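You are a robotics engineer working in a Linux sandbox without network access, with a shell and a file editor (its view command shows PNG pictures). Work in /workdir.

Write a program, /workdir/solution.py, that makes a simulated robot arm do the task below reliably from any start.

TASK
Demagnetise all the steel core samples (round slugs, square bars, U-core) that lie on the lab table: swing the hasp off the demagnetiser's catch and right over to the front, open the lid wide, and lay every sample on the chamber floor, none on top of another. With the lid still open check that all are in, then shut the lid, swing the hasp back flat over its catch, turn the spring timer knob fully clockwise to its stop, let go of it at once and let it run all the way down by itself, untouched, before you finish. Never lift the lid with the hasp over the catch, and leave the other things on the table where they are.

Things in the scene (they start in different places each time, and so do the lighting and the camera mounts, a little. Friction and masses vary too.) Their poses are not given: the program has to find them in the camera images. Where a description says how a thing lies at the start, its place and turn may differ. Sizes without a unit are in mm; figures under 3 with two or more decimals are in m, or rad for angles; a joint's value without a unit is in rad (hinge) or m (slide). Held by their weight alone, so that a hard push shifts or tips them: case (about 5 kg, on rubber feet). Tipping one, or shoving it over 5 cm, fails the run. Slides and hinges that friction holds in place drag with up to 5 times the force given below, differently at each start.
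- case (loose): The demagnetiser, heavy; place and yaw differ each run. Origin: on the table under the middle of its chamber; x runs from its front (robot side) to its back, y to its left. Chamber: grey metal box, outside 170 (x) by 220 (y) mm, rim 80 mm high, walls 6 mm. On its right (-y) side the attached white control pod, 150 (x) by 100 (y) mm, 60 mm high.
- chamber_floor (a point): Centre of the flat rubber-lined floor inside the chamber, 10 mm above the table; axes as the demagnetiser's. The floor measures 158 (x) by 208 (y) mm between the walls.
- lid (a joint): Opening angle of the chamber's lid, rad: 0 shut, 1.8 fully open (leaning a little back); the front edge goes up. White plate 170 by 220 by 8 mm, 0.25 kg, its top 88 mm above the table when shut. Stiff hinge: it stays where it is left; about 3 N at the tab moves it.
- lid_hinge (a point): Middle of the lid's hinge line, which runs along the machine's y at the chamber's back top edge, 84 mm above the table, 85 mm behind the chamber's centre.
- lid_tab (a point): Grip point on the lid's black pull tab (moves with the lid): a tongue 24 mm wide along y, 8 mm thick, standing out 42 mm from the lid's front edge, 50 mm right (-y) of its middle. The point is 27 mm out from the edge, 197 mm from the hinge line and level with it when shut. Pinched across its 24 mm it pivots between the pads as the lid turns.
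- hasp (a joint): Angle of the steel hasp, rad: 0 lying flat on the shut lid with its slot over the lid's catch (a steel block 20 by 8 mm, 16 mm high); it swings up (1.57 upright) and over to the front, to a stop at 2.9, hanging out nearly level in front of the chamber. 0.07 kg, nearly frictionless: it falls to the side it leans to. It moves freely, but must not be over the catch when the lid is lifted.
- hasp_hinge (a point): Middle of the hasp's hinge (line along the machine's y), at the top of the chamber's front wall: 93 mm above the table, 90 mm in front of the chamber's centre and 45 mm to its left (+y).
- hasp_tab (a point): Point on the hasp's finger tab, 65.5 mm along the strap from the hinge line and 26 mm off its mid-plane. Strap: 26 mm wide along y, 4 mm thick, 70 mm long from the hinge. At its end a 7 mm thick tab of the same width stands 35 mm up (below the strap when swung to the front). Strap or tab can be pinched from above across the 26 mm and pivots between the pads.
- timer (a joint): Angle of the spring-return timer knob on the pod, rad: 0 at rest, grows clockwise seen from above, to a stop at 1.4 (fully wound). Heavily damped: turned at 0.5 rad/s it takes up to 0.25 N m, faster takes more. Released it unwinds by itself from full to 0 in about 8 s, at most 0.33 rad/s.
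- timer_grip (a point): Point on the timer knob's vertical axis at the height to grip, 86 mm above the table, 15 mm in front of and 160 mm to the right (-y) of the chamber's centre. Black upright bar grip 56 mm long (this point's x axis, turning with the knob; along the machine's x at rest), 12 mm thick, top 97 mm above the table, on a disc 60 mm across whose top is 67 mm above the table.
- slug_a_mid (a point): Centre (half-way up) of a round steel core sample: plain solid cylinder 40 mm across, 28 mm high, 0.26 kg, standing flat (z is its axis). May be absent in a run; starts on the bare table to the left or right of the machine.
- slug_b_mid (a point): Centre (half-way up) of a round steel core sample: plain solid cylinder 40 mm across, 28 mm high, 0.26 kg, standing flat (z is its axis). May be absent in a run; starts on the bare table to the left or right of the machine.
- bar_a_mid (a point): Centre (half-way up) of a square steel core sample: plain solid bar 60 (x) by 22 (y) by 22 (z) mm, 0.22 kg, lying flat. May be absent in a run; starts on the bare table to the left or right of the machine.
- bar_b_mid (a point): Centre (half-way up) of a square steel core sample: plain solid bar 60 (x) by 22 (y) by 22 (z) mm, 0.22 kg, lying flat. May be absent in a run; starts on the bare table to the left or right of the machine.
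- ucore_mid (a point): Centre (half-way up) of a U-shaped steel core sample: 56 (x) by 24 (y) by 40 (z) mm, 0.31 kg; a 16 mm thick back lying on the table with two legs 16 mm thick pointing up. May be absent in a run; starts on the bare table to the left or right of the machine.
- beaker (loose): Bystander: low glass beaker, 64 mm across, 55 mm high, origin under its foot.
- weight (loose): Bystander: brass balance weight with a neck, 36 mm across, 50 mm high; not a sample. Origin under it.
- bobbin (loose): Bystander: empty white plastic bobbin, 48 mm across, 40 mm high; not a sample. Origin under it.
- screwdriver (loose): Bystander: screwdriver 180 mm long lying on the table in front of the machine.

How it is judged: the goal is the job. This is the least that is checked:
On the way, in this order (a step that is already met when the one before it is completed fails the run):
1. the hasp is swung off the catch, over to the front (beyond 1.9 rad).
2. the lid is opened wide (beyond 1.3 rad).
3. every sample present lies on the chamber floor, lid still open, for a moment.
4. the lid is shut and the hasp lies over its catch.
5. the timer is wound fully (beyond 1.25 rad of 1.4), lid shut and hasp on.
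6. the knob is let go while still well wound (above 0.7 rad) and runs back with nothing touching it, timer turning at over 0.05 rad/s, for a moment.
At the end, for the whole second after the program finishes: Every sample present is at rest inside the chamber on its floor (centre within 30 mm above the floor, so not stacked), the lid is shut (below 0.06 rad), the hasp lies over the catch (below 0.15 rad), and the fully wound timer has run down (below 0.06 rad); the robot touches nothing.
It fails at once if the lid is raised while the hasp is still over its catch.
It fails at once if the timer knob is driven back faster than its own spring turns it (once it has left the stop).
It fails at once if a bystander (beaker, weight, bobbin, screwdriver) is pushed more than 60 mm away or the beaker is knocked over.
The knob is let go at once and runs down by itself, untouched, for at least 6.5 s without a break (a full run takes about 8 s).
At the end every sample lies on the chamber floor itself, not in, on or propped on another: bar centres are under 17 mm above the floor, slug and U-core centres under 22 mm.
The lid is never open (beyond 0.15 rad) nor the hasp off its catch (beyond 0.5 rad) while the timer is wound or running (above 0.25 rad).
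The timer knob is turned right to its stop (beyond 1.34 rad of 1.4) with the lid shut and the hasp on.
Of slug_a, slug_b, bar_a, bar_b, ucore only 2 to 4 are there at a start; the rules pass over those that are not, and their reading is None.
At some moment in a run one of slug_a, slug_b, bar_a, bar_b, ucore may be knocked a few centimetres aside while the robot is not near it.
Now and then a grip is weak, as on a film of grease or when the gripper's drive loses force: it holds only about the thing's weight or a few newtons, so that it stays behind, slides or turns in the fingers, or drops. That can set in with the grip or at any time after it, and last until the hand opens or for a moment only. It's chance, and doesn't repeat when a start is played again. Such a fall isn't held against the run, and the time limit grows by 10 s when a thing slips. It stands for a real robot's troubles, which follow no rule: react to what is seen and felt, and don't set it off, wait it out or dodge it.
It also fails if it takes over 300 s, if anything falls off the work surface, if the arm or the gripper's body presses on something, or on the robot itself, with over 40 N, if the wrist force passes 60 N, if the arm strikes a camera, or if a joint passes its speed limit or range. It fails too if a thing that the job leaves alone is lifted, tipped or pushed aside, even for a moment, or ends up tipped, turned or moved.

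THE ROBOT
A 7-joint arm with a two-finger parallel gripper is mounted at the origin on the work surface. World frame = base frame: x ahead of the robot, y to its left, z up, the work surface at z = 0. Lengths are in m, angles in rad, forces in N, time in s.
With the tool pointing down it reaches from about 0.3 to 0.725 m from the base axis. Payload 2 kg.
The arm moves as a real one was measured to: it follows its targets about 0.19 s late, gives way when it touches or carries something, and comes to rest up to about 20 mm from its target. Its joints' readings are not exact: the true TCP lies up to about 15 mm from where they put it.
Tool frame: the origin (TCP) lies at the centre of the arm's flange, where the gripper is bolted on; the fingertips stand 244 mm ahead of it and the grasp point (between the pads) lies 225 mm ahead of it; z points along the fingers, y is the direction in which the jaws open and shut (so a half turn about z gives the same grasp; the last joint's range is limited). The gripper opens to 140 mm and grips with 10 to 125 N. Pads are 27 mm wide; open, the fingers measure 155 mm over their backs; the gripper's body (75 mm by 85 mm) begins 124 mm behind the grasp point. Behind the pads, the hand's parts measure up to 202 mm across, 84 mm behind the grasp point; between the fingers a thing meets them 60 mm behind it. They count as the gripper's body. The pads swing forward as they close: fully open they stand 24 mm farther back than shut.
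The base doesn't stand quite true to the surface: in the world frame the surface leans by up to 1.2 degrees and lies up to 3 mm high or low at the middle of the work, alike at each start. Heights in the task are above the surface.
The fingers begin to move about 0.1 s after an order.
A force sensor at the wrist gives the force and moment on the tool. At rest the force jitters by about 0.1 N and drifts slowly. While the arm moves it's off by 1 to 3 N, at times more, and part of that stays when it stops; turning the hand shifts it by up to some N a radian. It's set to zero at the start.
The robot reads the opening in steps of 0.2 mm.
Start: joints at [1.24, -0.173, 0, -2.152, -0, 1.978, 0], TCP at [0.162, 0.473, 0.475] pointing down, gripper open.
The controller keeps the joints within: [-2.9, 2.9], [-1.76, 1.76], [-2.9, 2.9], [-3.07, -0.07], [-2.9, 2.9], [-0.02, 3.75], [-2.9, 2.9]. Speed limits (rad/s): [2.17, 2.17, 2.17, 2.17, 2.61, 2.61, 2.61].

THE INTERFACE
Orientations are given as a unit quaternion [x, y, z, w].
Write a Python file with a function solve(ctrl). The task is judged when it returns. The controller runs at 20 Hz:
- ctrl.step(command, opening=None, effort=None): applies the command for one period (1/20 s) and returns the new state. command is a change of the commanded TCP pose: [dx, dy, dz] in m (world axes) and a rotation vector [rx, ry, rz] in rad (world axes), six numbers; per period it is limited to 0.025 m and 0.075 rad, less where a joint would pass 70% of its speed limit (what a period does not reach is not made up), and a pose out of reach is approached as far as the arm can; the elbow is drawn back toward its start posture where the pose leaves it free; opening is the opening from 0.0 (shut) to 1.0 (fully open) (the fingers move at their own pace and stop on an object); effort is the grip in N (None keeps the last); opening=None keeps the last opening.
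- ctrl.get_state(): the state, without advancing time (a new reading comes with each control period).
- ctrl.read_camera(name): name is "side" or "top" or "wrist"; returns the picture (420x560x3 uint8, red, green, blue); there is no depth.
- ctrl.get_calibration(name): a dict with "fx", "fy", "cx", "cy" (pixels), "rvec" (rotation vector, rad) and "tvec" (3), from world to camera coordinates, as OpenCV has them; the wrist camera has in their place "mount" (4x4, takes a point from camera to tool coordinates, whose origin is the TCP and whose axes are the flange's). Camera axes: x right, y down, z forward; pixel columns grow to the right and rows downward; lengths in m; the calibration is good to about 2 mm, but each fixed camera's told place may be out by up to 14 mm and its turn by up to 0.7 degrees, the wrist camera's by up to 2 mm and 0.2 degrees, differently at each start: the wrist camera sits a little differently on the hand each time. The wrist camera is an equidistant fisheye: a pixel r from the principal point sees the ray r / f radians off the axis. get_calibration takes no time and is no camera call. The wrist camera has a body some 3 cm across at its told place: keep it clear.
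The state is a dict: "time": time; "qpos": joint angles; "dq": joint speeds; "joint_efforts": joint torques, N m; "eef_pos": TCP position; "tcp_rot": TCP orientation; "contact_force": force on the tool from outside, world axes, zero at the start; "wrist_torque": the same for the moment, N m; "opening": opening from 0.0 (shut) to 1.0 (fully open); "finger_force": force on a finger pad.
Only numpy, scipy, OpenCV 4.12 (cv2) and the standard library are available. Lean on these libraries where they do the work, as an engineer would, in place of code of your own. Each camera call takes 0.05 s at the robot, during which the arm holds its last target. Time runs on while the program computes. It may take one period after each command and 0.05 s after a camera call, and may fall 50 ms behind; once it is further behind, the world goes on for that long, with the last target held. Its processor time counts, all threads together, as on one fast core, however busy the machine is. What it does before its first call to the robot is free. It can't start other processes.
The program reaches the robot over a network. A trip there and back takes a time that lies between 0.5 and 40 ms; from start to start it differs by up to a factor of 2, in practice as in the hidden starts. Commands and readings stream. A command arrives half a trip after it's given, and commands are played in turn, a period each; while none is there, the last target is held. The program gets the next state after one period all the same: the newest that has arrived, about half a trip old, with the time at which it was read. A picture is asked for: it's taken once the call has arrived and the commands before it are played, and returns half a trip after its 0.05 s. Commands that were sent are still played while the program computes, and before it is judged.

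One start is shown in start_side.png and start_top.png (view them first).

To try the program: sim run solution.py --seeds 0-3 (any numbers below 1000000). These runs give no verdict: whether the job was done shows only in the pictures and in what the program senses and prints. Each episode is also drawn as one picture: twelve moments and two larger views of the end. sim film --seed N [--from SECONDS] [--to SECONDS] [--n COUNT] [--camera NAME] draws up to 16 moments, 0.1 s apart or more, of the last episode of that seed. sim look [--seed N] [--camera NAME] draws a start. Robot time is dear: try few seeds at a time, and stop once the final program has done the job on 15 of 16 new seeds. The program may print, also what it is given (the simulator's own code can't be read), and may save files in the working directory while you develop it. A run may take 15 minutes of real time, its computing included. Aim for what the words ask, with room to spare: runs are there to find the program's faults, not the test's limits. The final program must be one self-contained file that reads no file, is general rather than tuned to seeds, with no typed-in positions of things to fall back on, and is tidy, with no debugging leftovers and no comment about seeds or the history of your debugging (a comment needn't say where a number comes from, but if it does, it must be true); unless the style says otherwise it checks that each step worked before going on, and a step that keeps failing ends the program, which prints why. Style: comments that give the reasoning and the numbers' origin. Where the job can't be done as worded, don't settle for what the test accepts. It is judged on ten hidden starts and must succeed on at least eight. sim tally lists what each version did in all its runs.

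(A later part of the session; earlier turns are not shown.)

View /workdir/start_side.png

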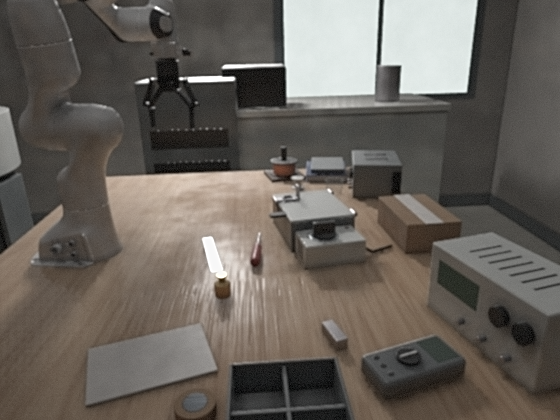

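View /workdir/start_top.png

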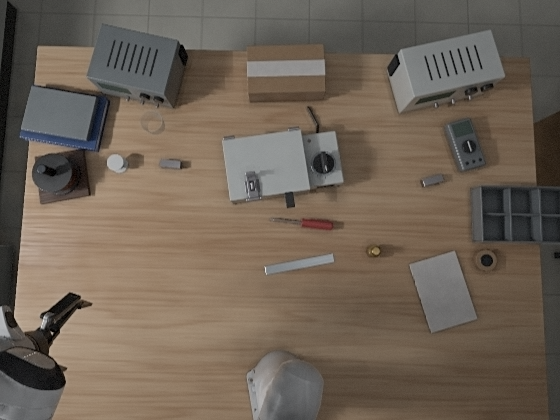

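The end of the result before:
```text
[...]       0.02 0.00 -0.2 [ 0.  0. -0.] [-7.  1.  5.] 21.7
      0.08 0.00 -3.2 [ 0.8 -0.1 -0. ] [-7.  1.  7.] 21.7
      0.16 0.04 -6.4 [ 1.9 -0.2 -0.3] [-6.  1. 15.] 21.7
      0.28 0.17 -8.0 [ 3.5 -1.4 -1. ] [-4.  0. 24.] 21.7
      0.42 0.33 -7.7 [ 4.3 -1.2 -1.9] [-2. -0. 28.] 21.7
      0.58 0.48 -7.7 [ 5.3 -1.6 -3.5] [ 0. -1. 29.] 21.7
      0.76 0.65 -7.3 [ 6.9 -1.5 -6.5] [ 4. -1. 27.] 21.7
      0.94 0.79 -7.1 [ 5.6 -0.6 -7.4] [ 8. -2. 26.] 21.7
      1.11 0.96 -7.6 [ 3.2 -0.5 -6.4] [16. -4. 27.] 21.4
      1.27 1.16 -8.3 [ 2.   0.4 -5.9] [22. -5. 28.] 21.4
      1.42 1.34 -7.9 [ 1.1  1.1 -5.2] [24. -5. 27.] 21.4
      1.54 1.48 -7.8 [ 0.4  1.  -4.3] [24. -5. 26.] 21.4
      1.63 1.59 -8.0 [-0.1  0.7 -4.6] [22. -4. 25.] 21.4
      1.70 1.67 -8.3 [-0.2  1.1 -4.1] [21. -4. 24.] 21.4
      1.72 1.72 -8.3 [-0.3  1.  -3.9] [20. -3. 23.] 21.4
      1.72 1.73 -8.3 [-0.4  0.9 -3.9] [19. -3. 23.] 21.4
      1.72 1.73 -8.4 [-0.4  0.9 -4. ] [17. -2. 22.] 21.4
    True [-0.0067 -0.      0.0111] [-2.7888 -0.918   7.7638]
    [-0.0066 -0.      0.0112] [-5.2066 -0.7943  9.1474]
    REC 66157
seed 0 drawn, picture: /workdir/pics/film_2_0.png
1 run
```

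```bash
cd /workdir; cat > sh.py <<'E'
import pickle,sys,cv2,numpy as np
D=pickle.load(open('d/r%s.pk'%sys.argv[1],'rb'))
idx=eval(sys.argv[2]) if len(sys.argv)>2 else range(len(D['shots']))
W=[]
for i in idx:
    n,im,s=D['shots'][i]; im=im[...,::-1].copy(); cv2.putText(im,'%d t=%.1f'%(i,s['time']),(5,20),0,.6,(0,255,255),2); W.append(im)
while len(W)%3: W.append(W[0]*0)
cv2.imwrite('m.png',np.vstack([np.hstack(W[i:i+3]) for i in range(0,len(W),3)]))
print(len(D['shots']))
E
python3 sh.py 66157 'range(4,16)'; python3 -c "
import pickle,numpy as np
from scipy.spatial.transform import Rotation as R
np.set_printoptions(precision=1,suppress=True,linewidth=200)
D=pickle.load(open('d/r66157.pk','rb'))
for g,t,s,n,o in D['log'][::2]:
  if 8<s['time']<14.2 or 21<s['time']<26: print('%.2f'%s['time'],n,(s['eef_pos']+R.from_quat(s['tcp_rot']).apply([0,0,.244])-g[:3])*1e3,t*1e3,(R.from_quat(s['tcp_rot'])*(R.from_rotvec([0,0,g[3]])*R.from_rotvec([np.pi,0,0])).inv()).as_rotvec()*1e3,s['contact_force'])
"
```

View /workdir/m.png

```text
17
8.10 move [  4.  -20.7  -5.7] [-2.4 -7.4 -0.7] [6.1 2.3 2.1] [ 2.4 -2.8 -0.1]
8.20 move [ 10.5 -36.4  -6.1] [-2.6 -4.7  0.8] [6.3 3.2 6.6] [ 2.  -3.9 -0.1]
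8.30 move [ 18.9 -53.5  -6.7] [-3.4 -1.4  2.3] [ 8.1  4.8 17. ] [ 2.8 -4.4 -0.3]
8.40 move [ 25.3 -64.   -6.9] [-5.1  2.7  4. ] [10.   7.3 20.1] [ 2.4 -4.8  0.1]
8.50 move [ 28.1 -63.   -3.5] [-7.7  7.1  5.7] [11.1 10.  20. ] [ 2.6 -3.8 -0.5]
8.60 move [ 25.7 -47.1   5.2] [-10.7  10.6   6.9] [10.9 11.4 20.4] [ 2.8 -3.6 -0.5]
8.70 move [ 18.8 -23.4  13. ] [-13.7  12.    7. ] [ 9.   9.5 21.9] [ 2.1 -1.9  1. ]
8.80 move [ 8.4 -0.1 17.4] [-15.8  10.6   6. ] [ 5.7  6.5 22.9] [ 2.3 -0.1  0.2]
8.90 settle [-1.2 12.5 13.5] [-16.5   7.3   4.2] [ 2.5  3.6 21.6] [ 1.4 -0.8  0. ]
9.00 settle [-7.7 13.5  6.8] [-15.5   3.4   2.4] [ 0.5  2.2 18. ] [ 1.1 -2.4  0.2]
9.10 settle [-10.7  10.2   1.5] [-13.4   0.1   1.4] [-0.4  1.8 12.4] [ 1.4 -2.3 -0.8]
9.20 settle [-11.4   5.8  -0.6] [-10.6  -2.2   1.2] [-1.2  0.   4.6] [ 1.8 -3.  -0.5]
9.30 settle [-10.7   2.1  -0.4] [-7.8 -3.4  1.4] [-1.6 -3.4 -2.3] [ 2.1 -2.9 -0.2]
9.40 settle [-10.   -0.1  -0.2] [-5.2 -3.8  1.5] [-1.9 -6.2 -6.5] [ 2.  -2.8 -0. ]
9.50 settle [-9.5 -1.   0. ] [-2.7 -3.7  1.5] [-2.1 -8.  -8. ] [ 1.9 -2.7 -0.4]
9.60 settle [-8.9 -1.1  0.1] [-0.3 -3.4  1.5] [-2.2 -8.8 -8.1] [ 1.9 -2.8 -0. ]
9.70 settle [-7.6 -1.3  0.2] [ 1.8 -3.1  1.5] [-2.4 -9.5 -8.1] [ 1.8 -3.  -0.2]
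9.80 settle [-5.5 -1.6  0.2] [ 3.6 -2.8  1.4] [ -2.7 -10.2  -8.1] [ 1.9 -2.7 -0. ]
9.90 settle [-3.3 -1.9  0. ] [ 4.8 -2.4  1.4] [ -3.  -10.7  -8.1] [ 1.7 -2.6  0.1]
10.00 settle [-1.2 -2.2 -0.3] [ 5.5 -1.9  1.4] [ -3.3 -10.8  -8.1] [ 1.9 -2.9 -0. ]
10.10 settle [ 0.4 -2.5 -0.7] [ 5.7 -1.3  1.5] [ -3.5 -10.7  -8.1] [ 2.  -2.6  0.2]
10.20 settle [ 1.4 -2.6 -1. ] [ 5.5 -0.6  1.7] [ -3.6 -10.5  -8.1] [ 1.9 -2.7  0. ]
10.30 settle [ 2.  -2.4 -1.2] [ 5.2 -0.   2. ] [ -3.7 -10.5  -7.5] [ 2.1 -2.9  0.1]
10.40 settle [ 2.2 -1.8 -1.2] [4.6 0.6 2.3] [ -3.7 -10.5  -6.4] [ 1.9 -2.6  0.1]
10.50 settle [ 2.3 -1.2 -1.2] [4.1 1.  2.6] [ -3.8 -10.6  -5.1] [ 2.  -2.5  0.2]
10.60 settle [ 2.4 -0.6 -1.2] [3.5 1.2 2.9] [ -3.8 -10.6  -4. ] [ 2.2 -2.6  0.2]
10.70 settle [ 2.4 -0.1 -1.2] [2.9 1.3 3.2] [ -3.8 -10.6  -3.1] [ 2.3 -2.6  0.1]
10.80 settle [ 2.5  0.1 -1.2] [2.3 1.4 3.4] [ -3.8 -10.6  -2.6] [ 1.9 -2.6  0.1]
10.90 lower [2.5 0.2 0.8] [1.7 1.3 3.7] [ -3.8 -10.6  -2.4] [ 2.1 -2.5  0.3]
11.00 lower [2.5 0.3 4.8] [1.1 1.3 4. ] [ -3.8 -10.6  -2.3] [ 2.2 -2.5 -0. ]
11.10 lower [2.4 0.3 8.7] [0.4 1.2 3.9] [ -3.8 -10.3  -2.3] [ 2.  -2.9  0.3]
11.20 lower [ 2.   0.3 11.5] [-0.1  1.1  3.3] [-3.6 -8.  -2.3] [ 1.7 -2.4  0. ]
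11.30 lower [ 0.8  0.4 12.7] [-0.6  1.   2. ] [-3.1 -2.7 -2.3] [ 1.7 -2.9  0.4]
11.40 lower [-1.6  0.7 12.5] [-0.7  0.9  0.6] [-2.3  5.7 -2.3] [ 2.1 -2.8  0.1]
11.50 lower [-4.4  1.  11.6] [-0.1  0.7 -0.7] [-1.4 15.1 -2.2] [ 1.8 -2.6 -0.7]
11.60 lower [-5.5  1.1 10.4] [ 1.1  0.5 -1.8] [-1.2 19.  -2.2] [ 1.6 -2.6  0.2]
11.70 lower [-5.   1.   9.1] [ 2.5  0.2 -2.6] [-1.4 19.  -2.2] [ 1.9 -2.9  0. ]
11.80 lower [-3.6  0.8  8. ] [ 3.6 -0.  -3. ] [-1.9 17.2 -2.1] [ 2.2 -2.5 -0. ]
11.90 lower [-1.8  0.5  5. ] [ 4.4 -0.2 -3.2] [-2.5 14.9 -2.1] [ 2.5 -2.9 -0.2]
12.00 lower [-0.1  0.2  0.5] [ 4.8 -0.3 -3.1] [-3.  12.8 -2. ] [ 2.2 -2.9 -0.7]
12.10 settle [ 1.2  0.  -2.5] [ 4.7 -0.3 -2.7] [-3.3 11.8 -2. ] [ 2.  -2.8 -0.6]
12.20 settle [ 2.  -0.1 -3.5] [ 4.4 -0.3 -1.9] [-3.6 10.4 -2. ] [ 2.2 -2.6 -0.3]
12.30 settle [ 2.6 -0.1 -3.3] [ 3.8 -0.3 -1.1] [-3.8  8.6 -2. ] [ 1.6 -2.3 -0.3]
12.40 settle [ 3.  -0.2 -3.2] [ 3.1 -0.3 -0.2] [-3.9  7.4 -2. ] [ 1.6 -2.3  0.1]
12.50 settle [ 3.3 -0.2 -3.2] [ 2.4 -0.2  0.6] [-4.   6.7 -1.9] [ 2.  -2.4  0.1]
12.60 settle [ 3.4 -0.3 -3.1] [ 1.5 -0.2  1.4] [-4.   6.3 -2. ] [ 2.1 -2.4  0.1]
12.70 settle [ 3.4 -0.3 -3.1] [ 0.7 -0.1  2.1] [-4.   6.2 -2. ] [ 2.  -2.3 -0.1]
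12.80 settle [ 3.5 -0.3 -3.1] [-0.2 -0.   2.9] [-4.   6.1 -2.1] [ 1.9 -2.2  0.1]
12.90 settle [ 3.5 -0.4 -3.1] [-1.   0.1  3.7] [-4.1  6.1 -2.2] [ 2.  -2.3  0.1]
13.00 settle [ 3.6 -0.4 -2.7] [-1.9  0.2  4.4] [-4.1  5.4 -2.3] [ 2.1 -2.6 -0.2]
13.10 settle [ 3.9 -0.5 -2. ] [-2.8  0.3  5.1] [-4.2  4.  -2.3] [ 2.2 -2.3 -0.3]
13.20 settle [ 4.2 -0.5 -1. ] [-3.8  0.4  5.5] [-4.3  2.2 -2.3] [ 2.1 -2.5  0.2]
13.30 settle [ 4.  -0.4 -0.2] [-4.9  0.5  5.7] [-4.4  0.9 -2.3] [ 2.1 -3.  -0.4]
13.40 settle [ 3.3 -0.3  0.4] [-5.9  0.6  5.7] [-4.3  0.4 -2.2] [ 1.7 -2.7 -0.1]
13.50 settle [ 2.2 -0.1  0.7] [-6.6  0.7  5.6] [-4.2  0.4 -2.2] [ 1.6 -2.5 -0.1]
13.60 settle [1.  0.  0.7] [-7.1  0.7  5.4] [-4.1  0.8 -2.2] [ 1.8 -2.7 -0.2]
13.70 settle [0.  0.2 0.7] [-7.3  0.7  5.3] [-4.   1.3 -2.2] [ 2.1 -2.8 -0.2]
13.80 wait [-0.8  0.3  0.6] [-7.3  0.6  5.2] [-3.8  1.9 -2.3] [ 2.  -2.9 -0.1]
13.90 wait [-1.3  0.3  0.5] [-7.3  0.6  5.2] [-3.7  2.3 -2.3] [ 1.9 -2.6  0. ]
14.07 wait [-1.5  0.3  0.4] [-7.3  0.6  5.2] [-3.7  2.7 -2.3] [ 1.9 -2.4 -0. ]
14.17 wait [-1.5  0.3  0.3] [-7.3  0.6  5.2] [-3.7  2.7 -2.3] [ 1.9 -2.4  0. ]
21.10 settle [-3.9 -9.5  3.6] [  9.8 -10.6  -7. ] [  5.3  10.  -24. ] [ 2.9 -2.7 -0.8]
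21.20 settle [-2.5 -9.7 -8.2] [10.6 -8.2 -5.9] [  3.8  19.  -19. ] [ 2.2 -3.  -0.8]
21.30 settle [ -1.3  -8.3 -12.7] [11.2 -5.8 -3.3] [  2.4  23.1 -13.6] [ 1.8 -2.1 -1.3]
21.40 settle [  1.   -6.5 -11.8] [11.4 -3.9 -0.2] [ 0.3 21.3 -7.3] [ 2.1 -2.1 -0.3]
21.50 settle [ 4.5 -5.3 -9.6] [11.  -2.3  2.7] [-2.6 16.6 -1.5] [ 2.  -2.4 -0.5]
21.60 settle [ 7.6 -4.3 -7.4] [ 9.6 -1.1  4.9] [-5.2 12.   3.3] [ 2.5 -2.6 -0.2]
21.70 settle [ 9.5 -3.4 -5.4] [ 7.6 -0.1  6.6] [-7.   7.8  6.8] [ 1.8 -2.7 -0.5]
21.80 settle [10.9 -2.7 -3.2] [5.1 0.7 7.8] [-8.5  3.   9.3] [ 2.2 -2.2 -0.2]
21.90 settle [12.3 -2.5 -0.7] [2.3 1.4 8.5] [-10.1  -2.3  10.5] [ 1.9 -2.5  0.1]
22.00 settle [13.2 -2.7  1.5] [-0.8  2.   8.5] [-11.6  -7.   10.5] [ 1.9 -2.4  0.3]
22.10 settle [12.2 -2.9  2.8] [-4.1  2.7  8. ] [-12.1  -8.9   9.5] [ 2.1 -2.7  0.4]
22.20 settle [ 9.5 -2.5  2.9] [-7.   3.4  7.3] [-11.6  -8.1   8.3] [ 2.2 -2.5 -0.3]
22.30 settle [ 6.  -1.8  2.4] [-9.2  4.   6.6] [-10.7  -6.4   7.2] [ 2.3 -2.3 -0. ]
22.40 settle [ 2.5 -0.9  1.6] [-10.5   4.4   6.1] [-9.9 -4.7  6.4] [ 1.9 -2.2 -0.1]
22.50 settle [-0.4 -0.2  1. ] [-10.9   4.6   5.7] [-9.3 -3.4  6. ] [ 2.  -2.5 -0. ]
22.60 settle [-2.4  0.5  0.6] [-10.7   4.6   5.5] [-8.7 -2.5  5.4] [ 1.7 -2.5  0. ]
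22.70 settle [-3.4  1.2  0.4] [-10.    4.4   5.3] [-7.6 -2.3  4.3] [ 2.  -2.6 -0.3]
22.80 settle [-3.5  1.6  0.3] [-9.1  4.1  5.2] [-6.6 -2.4  3.1] [ 2.2 -2.5 -0.4]
22.90 settle [-3.4  1.9  0.3] [-8.3  3.6  5.2] [-5.6 -2.7  1.8] [ 2.3 -2.5 -0.1]
23.00 settle [-3.3  2.2  0.3] [-7.4  3.1  5.1] [-4.7 -3.   0.5] [ 2.1 -2.7 -0. ]
23.10 lower [-3.3  2.3  4.3] [-6.6  2.6  5. ] [-4.1 -3.2 -0.8] [ 2.2 -2.7  0. ]
23.20 lower [-3.3  2.3  8.3] [-5.8  2.   4.8] [-3.5 -3.4 -2.1] [ 2.  -2.7  0. ]
23.30 lower [-3.9  2.4 11.9] [-4.9  1.4  4. ] [-2.6 -2.6 -3.5] [ 2.2 -2.6  0.3]
23.40 lower [-5.4  2.8 14.1] [-3.9  0.8  2.7] [-1.   1.3 -4.8] [ 2.1 -2.6  0.4]
23.50 lower [-7.5  3.3 14.7] [-2.4  0.1  0.8] [ 1.4  8.4 -6. ] [ 1.8 -2.1  0.1]
23.60 lower [-7.8  3.3 14.2] [-0.5 -0.7 -1.1] [ 2.6 12.1 -6.7] [ 2.3 -2.8  0.1]
23.70 lower [-6.7  2.8 12.6] [ 1.4 -1.5 -2.8] [ 2.8 12.6 -6.5] [ 1.2 -2.6  0.5]
23.80 lower [-4.8  2.  10.5] [ 3.  -2.2 -4.1] [ 2.7 12.  -5.7] [ 2.2 -2.4 -0.1]
23.90 lower [-2.7  1.1  8.3] [ 4.1 -2.6 -4.8] [ 2.4 11.2 -4.8] [ 2.2 -2.4 -0.3]
24.00 lower [-0.8  0.4  6.5] [ 4.6 -2.8 -5. ] [ 2.1 10.4 -4. ] [ 1.7 -2.9 -0.3]
24.10 lower [ 0.9 -0.3  1.4] [ 4.7 -2.9 -4.8] [ 1.8  9.6 -3.2] [ 2.2 -2.5 -0.3]
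24.20 settle [ 1.8 -0.7 -2.5] [ 4.4 -2.8 -4.2] [ 1.7  9.7 -2.4] [ 2.3 -2.8 -0.2]
24.30 settle [ 2.2 -0.8 -4.2] [ 3.9 -2.6 -3.3] [ 1.8  9.8 -1.8] [ 2.4 -2.9 -0.4]
24.40 settle [ 2.5 -0.9 -4.3] [ 3.4 -2.4 -2.2] [ 1.6  8.9 -1.4] [ 2.1 -2.9  0. ]
24.50 settle [ 2.8 -0.9 -4.2] [ 2.7 -2.2 -1.1] [ 1.6  8.2 -1. ] [ 1.9 -3.   0.1]
24.60 settle [ 2.9 -0.9 -4.2] [ 2.  -2.  -0.1] [ 1.6  8.  -0.8] [ 2.1 -2.6  0.2]
24.70 settle [ 2.9 -0.9 -4.2] [ 1.3 -1.7  1. ] [ 1.7  7.9 -0.6] [ 1.8 -2.6  0. ]
24.80 settle [ 2.9 -0.9 -4.2] [ 0.6 -1.5  2. ] [ 1.7  7.9 -0.4] [ 2.  -2.3  0.2]
24.90 settle [ 3.  -0.9 -4. ] [-0.1 -1.3  3.1] [ 1.7  7.5 -0.3] [ 1.8 -2.7  0.1]
25.00 settle [ 3.3 -1.  -3.4] [-0.9 -1.1  4. ] [ 1.3  6.1 -0.3] [ 1.8 -2.8 -0.1]
25.10 settle [ 3.9 -1.2 -2.3] [-1.8 -0.8  4.8] [ 0.7  3.7 -0.2] [ 1.8 -2.7 -0.3]
25.20 settle [ 4.6 -1.4 -1.1] [-2.8 -0.5  5.3] [-0.1  1.  -0.2] [ 2.  -2.6 -0.1]
25.30 settle [ 4.8 -1.5 -0. ] [-4.  -0.1  5.5] [-0.6 -1.2 -0.2] [ 2.  -2.7 -0.1]
25.40 settle [ 4.3 -1.3  0.5] [-5.1  0.2  5.5] [-0.8 -2.3 -0.2] [ 2.2 -2.8 -0.1]
25.50 settle [ 3.3 -0.9  0.7] [-6.2  0.5  5.3] [-0.7 -2.5 -0.1] [ 2.1 -2.5 -0. ]
25.60 settle [ 2.  -0.5  0.7] [-6.9  0.8  5.2] [-0.5 -2.3 -0.1] [ 2.2 -3.  -0. ]
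25.70 settle [ 0.7 -0.1  0.6] [-7.3  0.9  5. ] [-0.3 -1.8 -0. ] [ 1.9 -2.9  0.4]
25.80 settle [-0.3  0.2  0.5] [-7.4  0.9  4.8] [-0.1 -1.4  0. ] [ 1.7 -2.7  0.2]
25.90 wait [-1.   0.4  0.4] [-7.4  0.8  4.8] [ 0.  -1.1  0.1] [ 1.9 -2.5  0.2]
```

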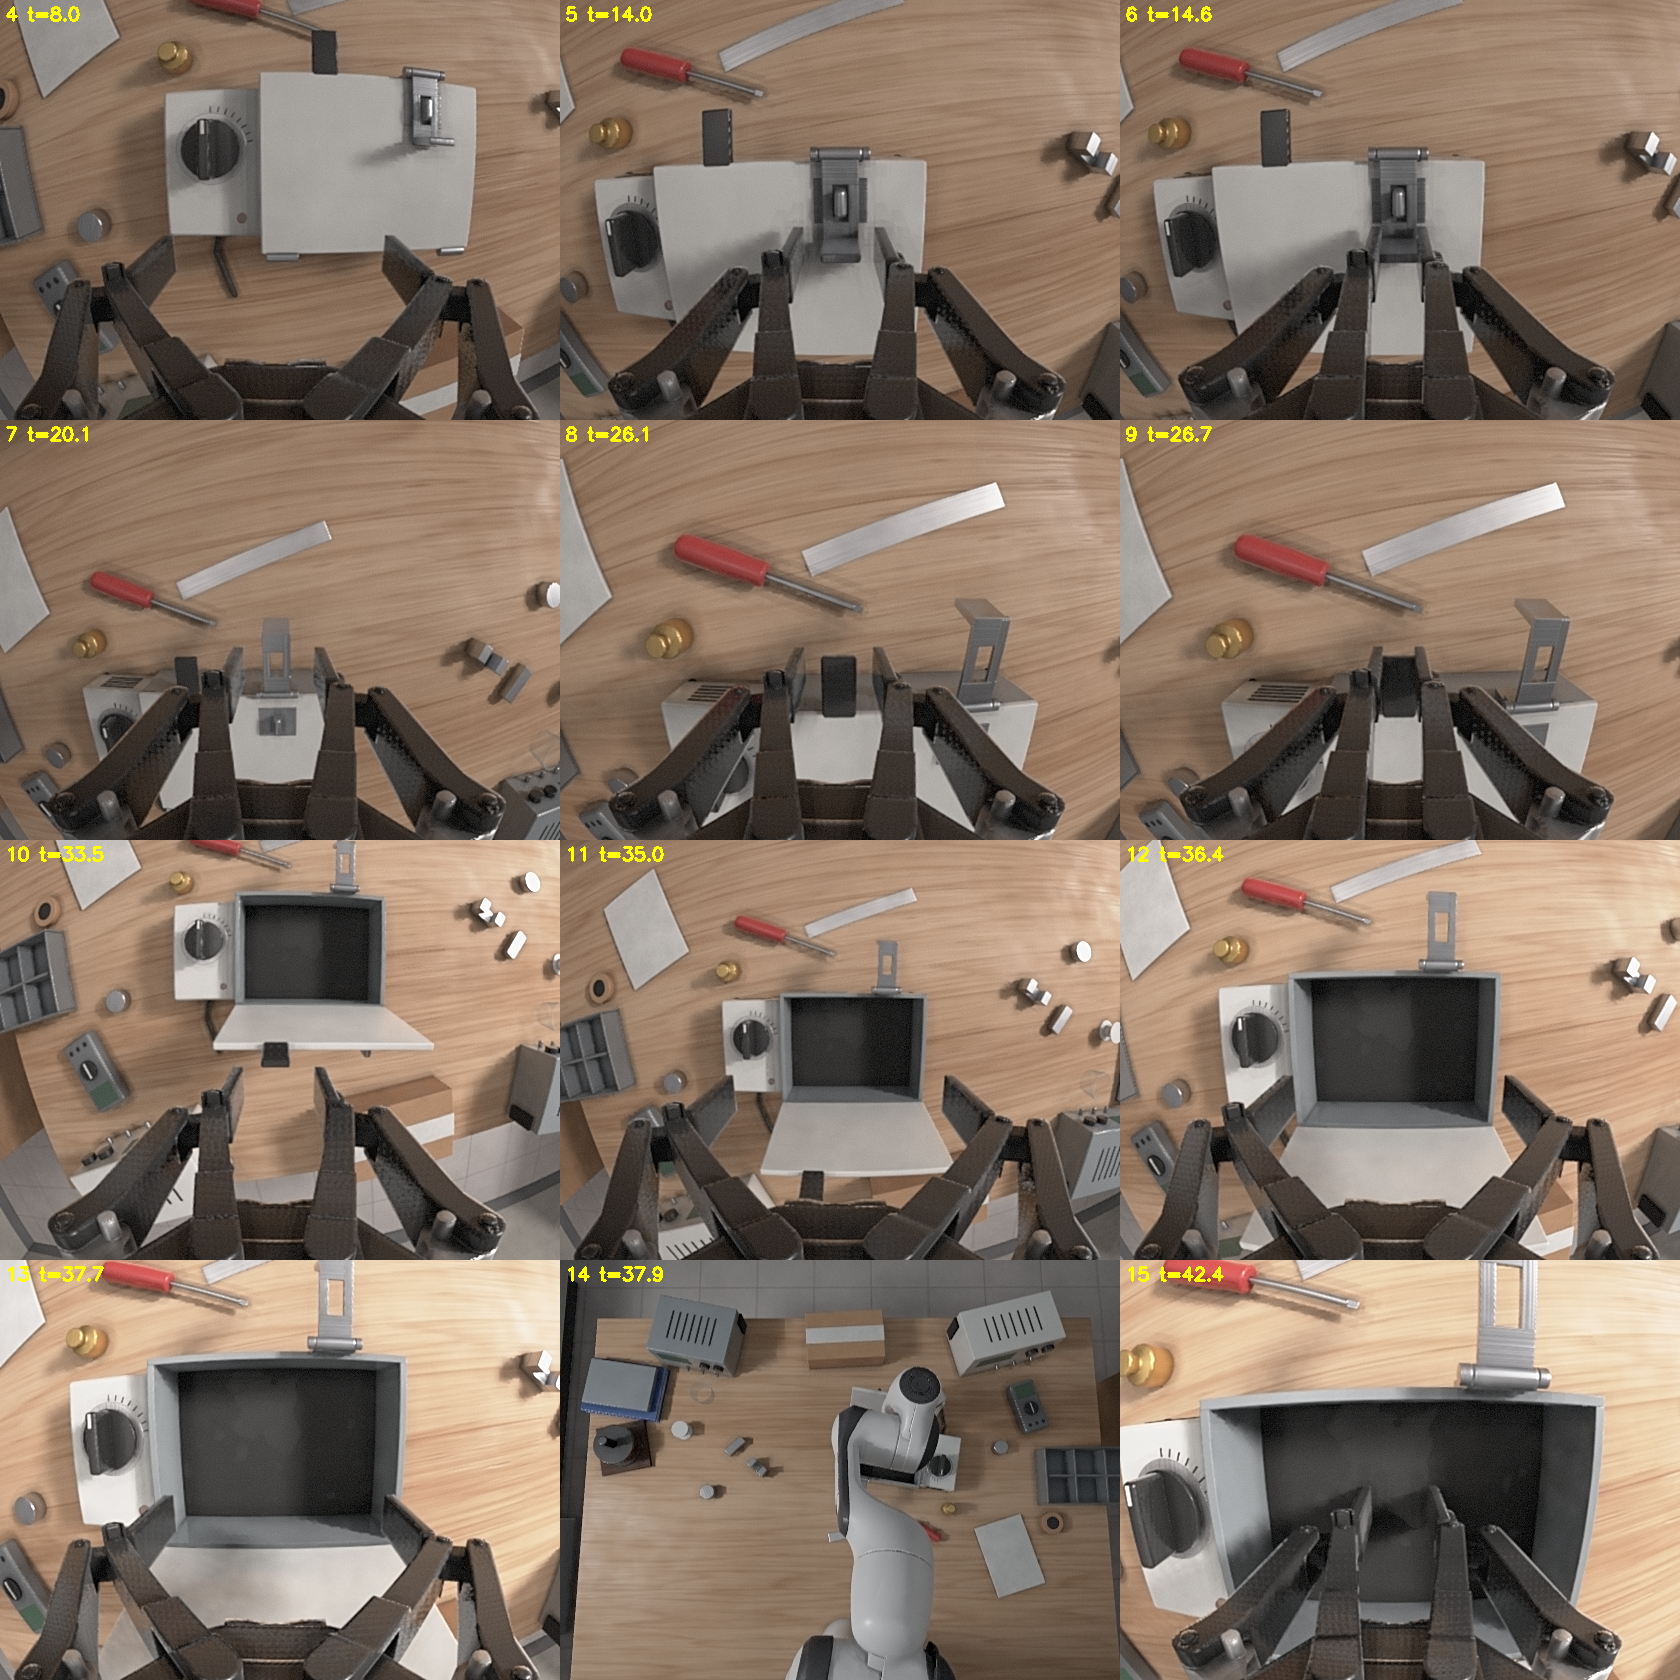

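```bash
cd /workdir; cat > id.py <<'E'
import pickle,glob,numpy as np,cv2
from scipy.spatial.transform import Rotation as R
np.set_printoptions(precision=4,suppress=True,linewidth=200)
A=[0,0,0,.0825,-.0825,0,.088];Dd=[.333,0,.316,0,.384,0,.107];Al=np.array([0,-1,1,1,-1,1,1])*np.pi/2
def fk(q):
    T=np.eye(4);O=[];Z=[]
    for a,d,al,t in zip(A,Dd,Al,q):
        c,s,ca,sa=np.cos(t),np.sin(t),np.cos(al),np.sin(al)
        T=T@np.array([[c,-s,0,a],[s*ca,c*ca,-sa,-sa*d],[s*sa,c*sa,ca,ca*d],[0,0,0,1]]);O.append(T[:3,3]);Z.append(T[:3,2])
    O,Z=np.array(O),np.array(Z)
    return T,np.vstack([np.cross(Z,T[:3,3]-O).T,Z.T])
D=pickle.load(open(glob.glob('d/ex1*')[0],'rb'))
L=D['log']
print(fk(L[100][1]['qpos'])[0][:3,3]-L[100][1]['eef_pos'])
# fixed yaw part
L=[l for l in L if 3.3<l[1]['time']<16.6]
E=[];V=[];T=[];Q=[];TQ=[]
for P,s in L:
    Tm,J=fk(s['qpos']); e=np.r_[P-s['eef_pos'],(R.from_euler('x',np.pi)*R.from_quat(s['tcp_rot']).inv()).as_rotvec()]
    E.append(np.linalg.pinv(J)@e);V.append(s['dq']);T.append(s['time']);Q.append(s['qpos']);TQ.append(s['joint_efforts'])
E,V,T,Q,TQ=map(np.array,(E,V,T,Q,TQ))
im=np.full((7*200,1600,3),255,np.uint8)
for j in range(7):
    y0=100+200*j;cv2.line(im,(0,y0),(1600,y0),(0,0,0))
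    for k in(-.02,.02):cv2.line(im,(0,int(y0-k*2000)),(1600,int(y0-k*2000)),(200,200,200))
    for y,c in((E[:,j],(255,0,0)),(V[:,j]*.2,(0,0,255)),(E[:,j]-np.roll(V[:,j],-2)*.2,(0,160,0))):
        cv2.polylines(im,[np.int32(np.c_[(T-T[0])*120,y0-np.clip(y*2000,-100,100)])],0,c,1,cv2.LINE_AA)
cv2.imwrite('m.png',im)
E
python3 id.py
```

View /workdir/m.png

```text
[-0. -0. -0.]
```

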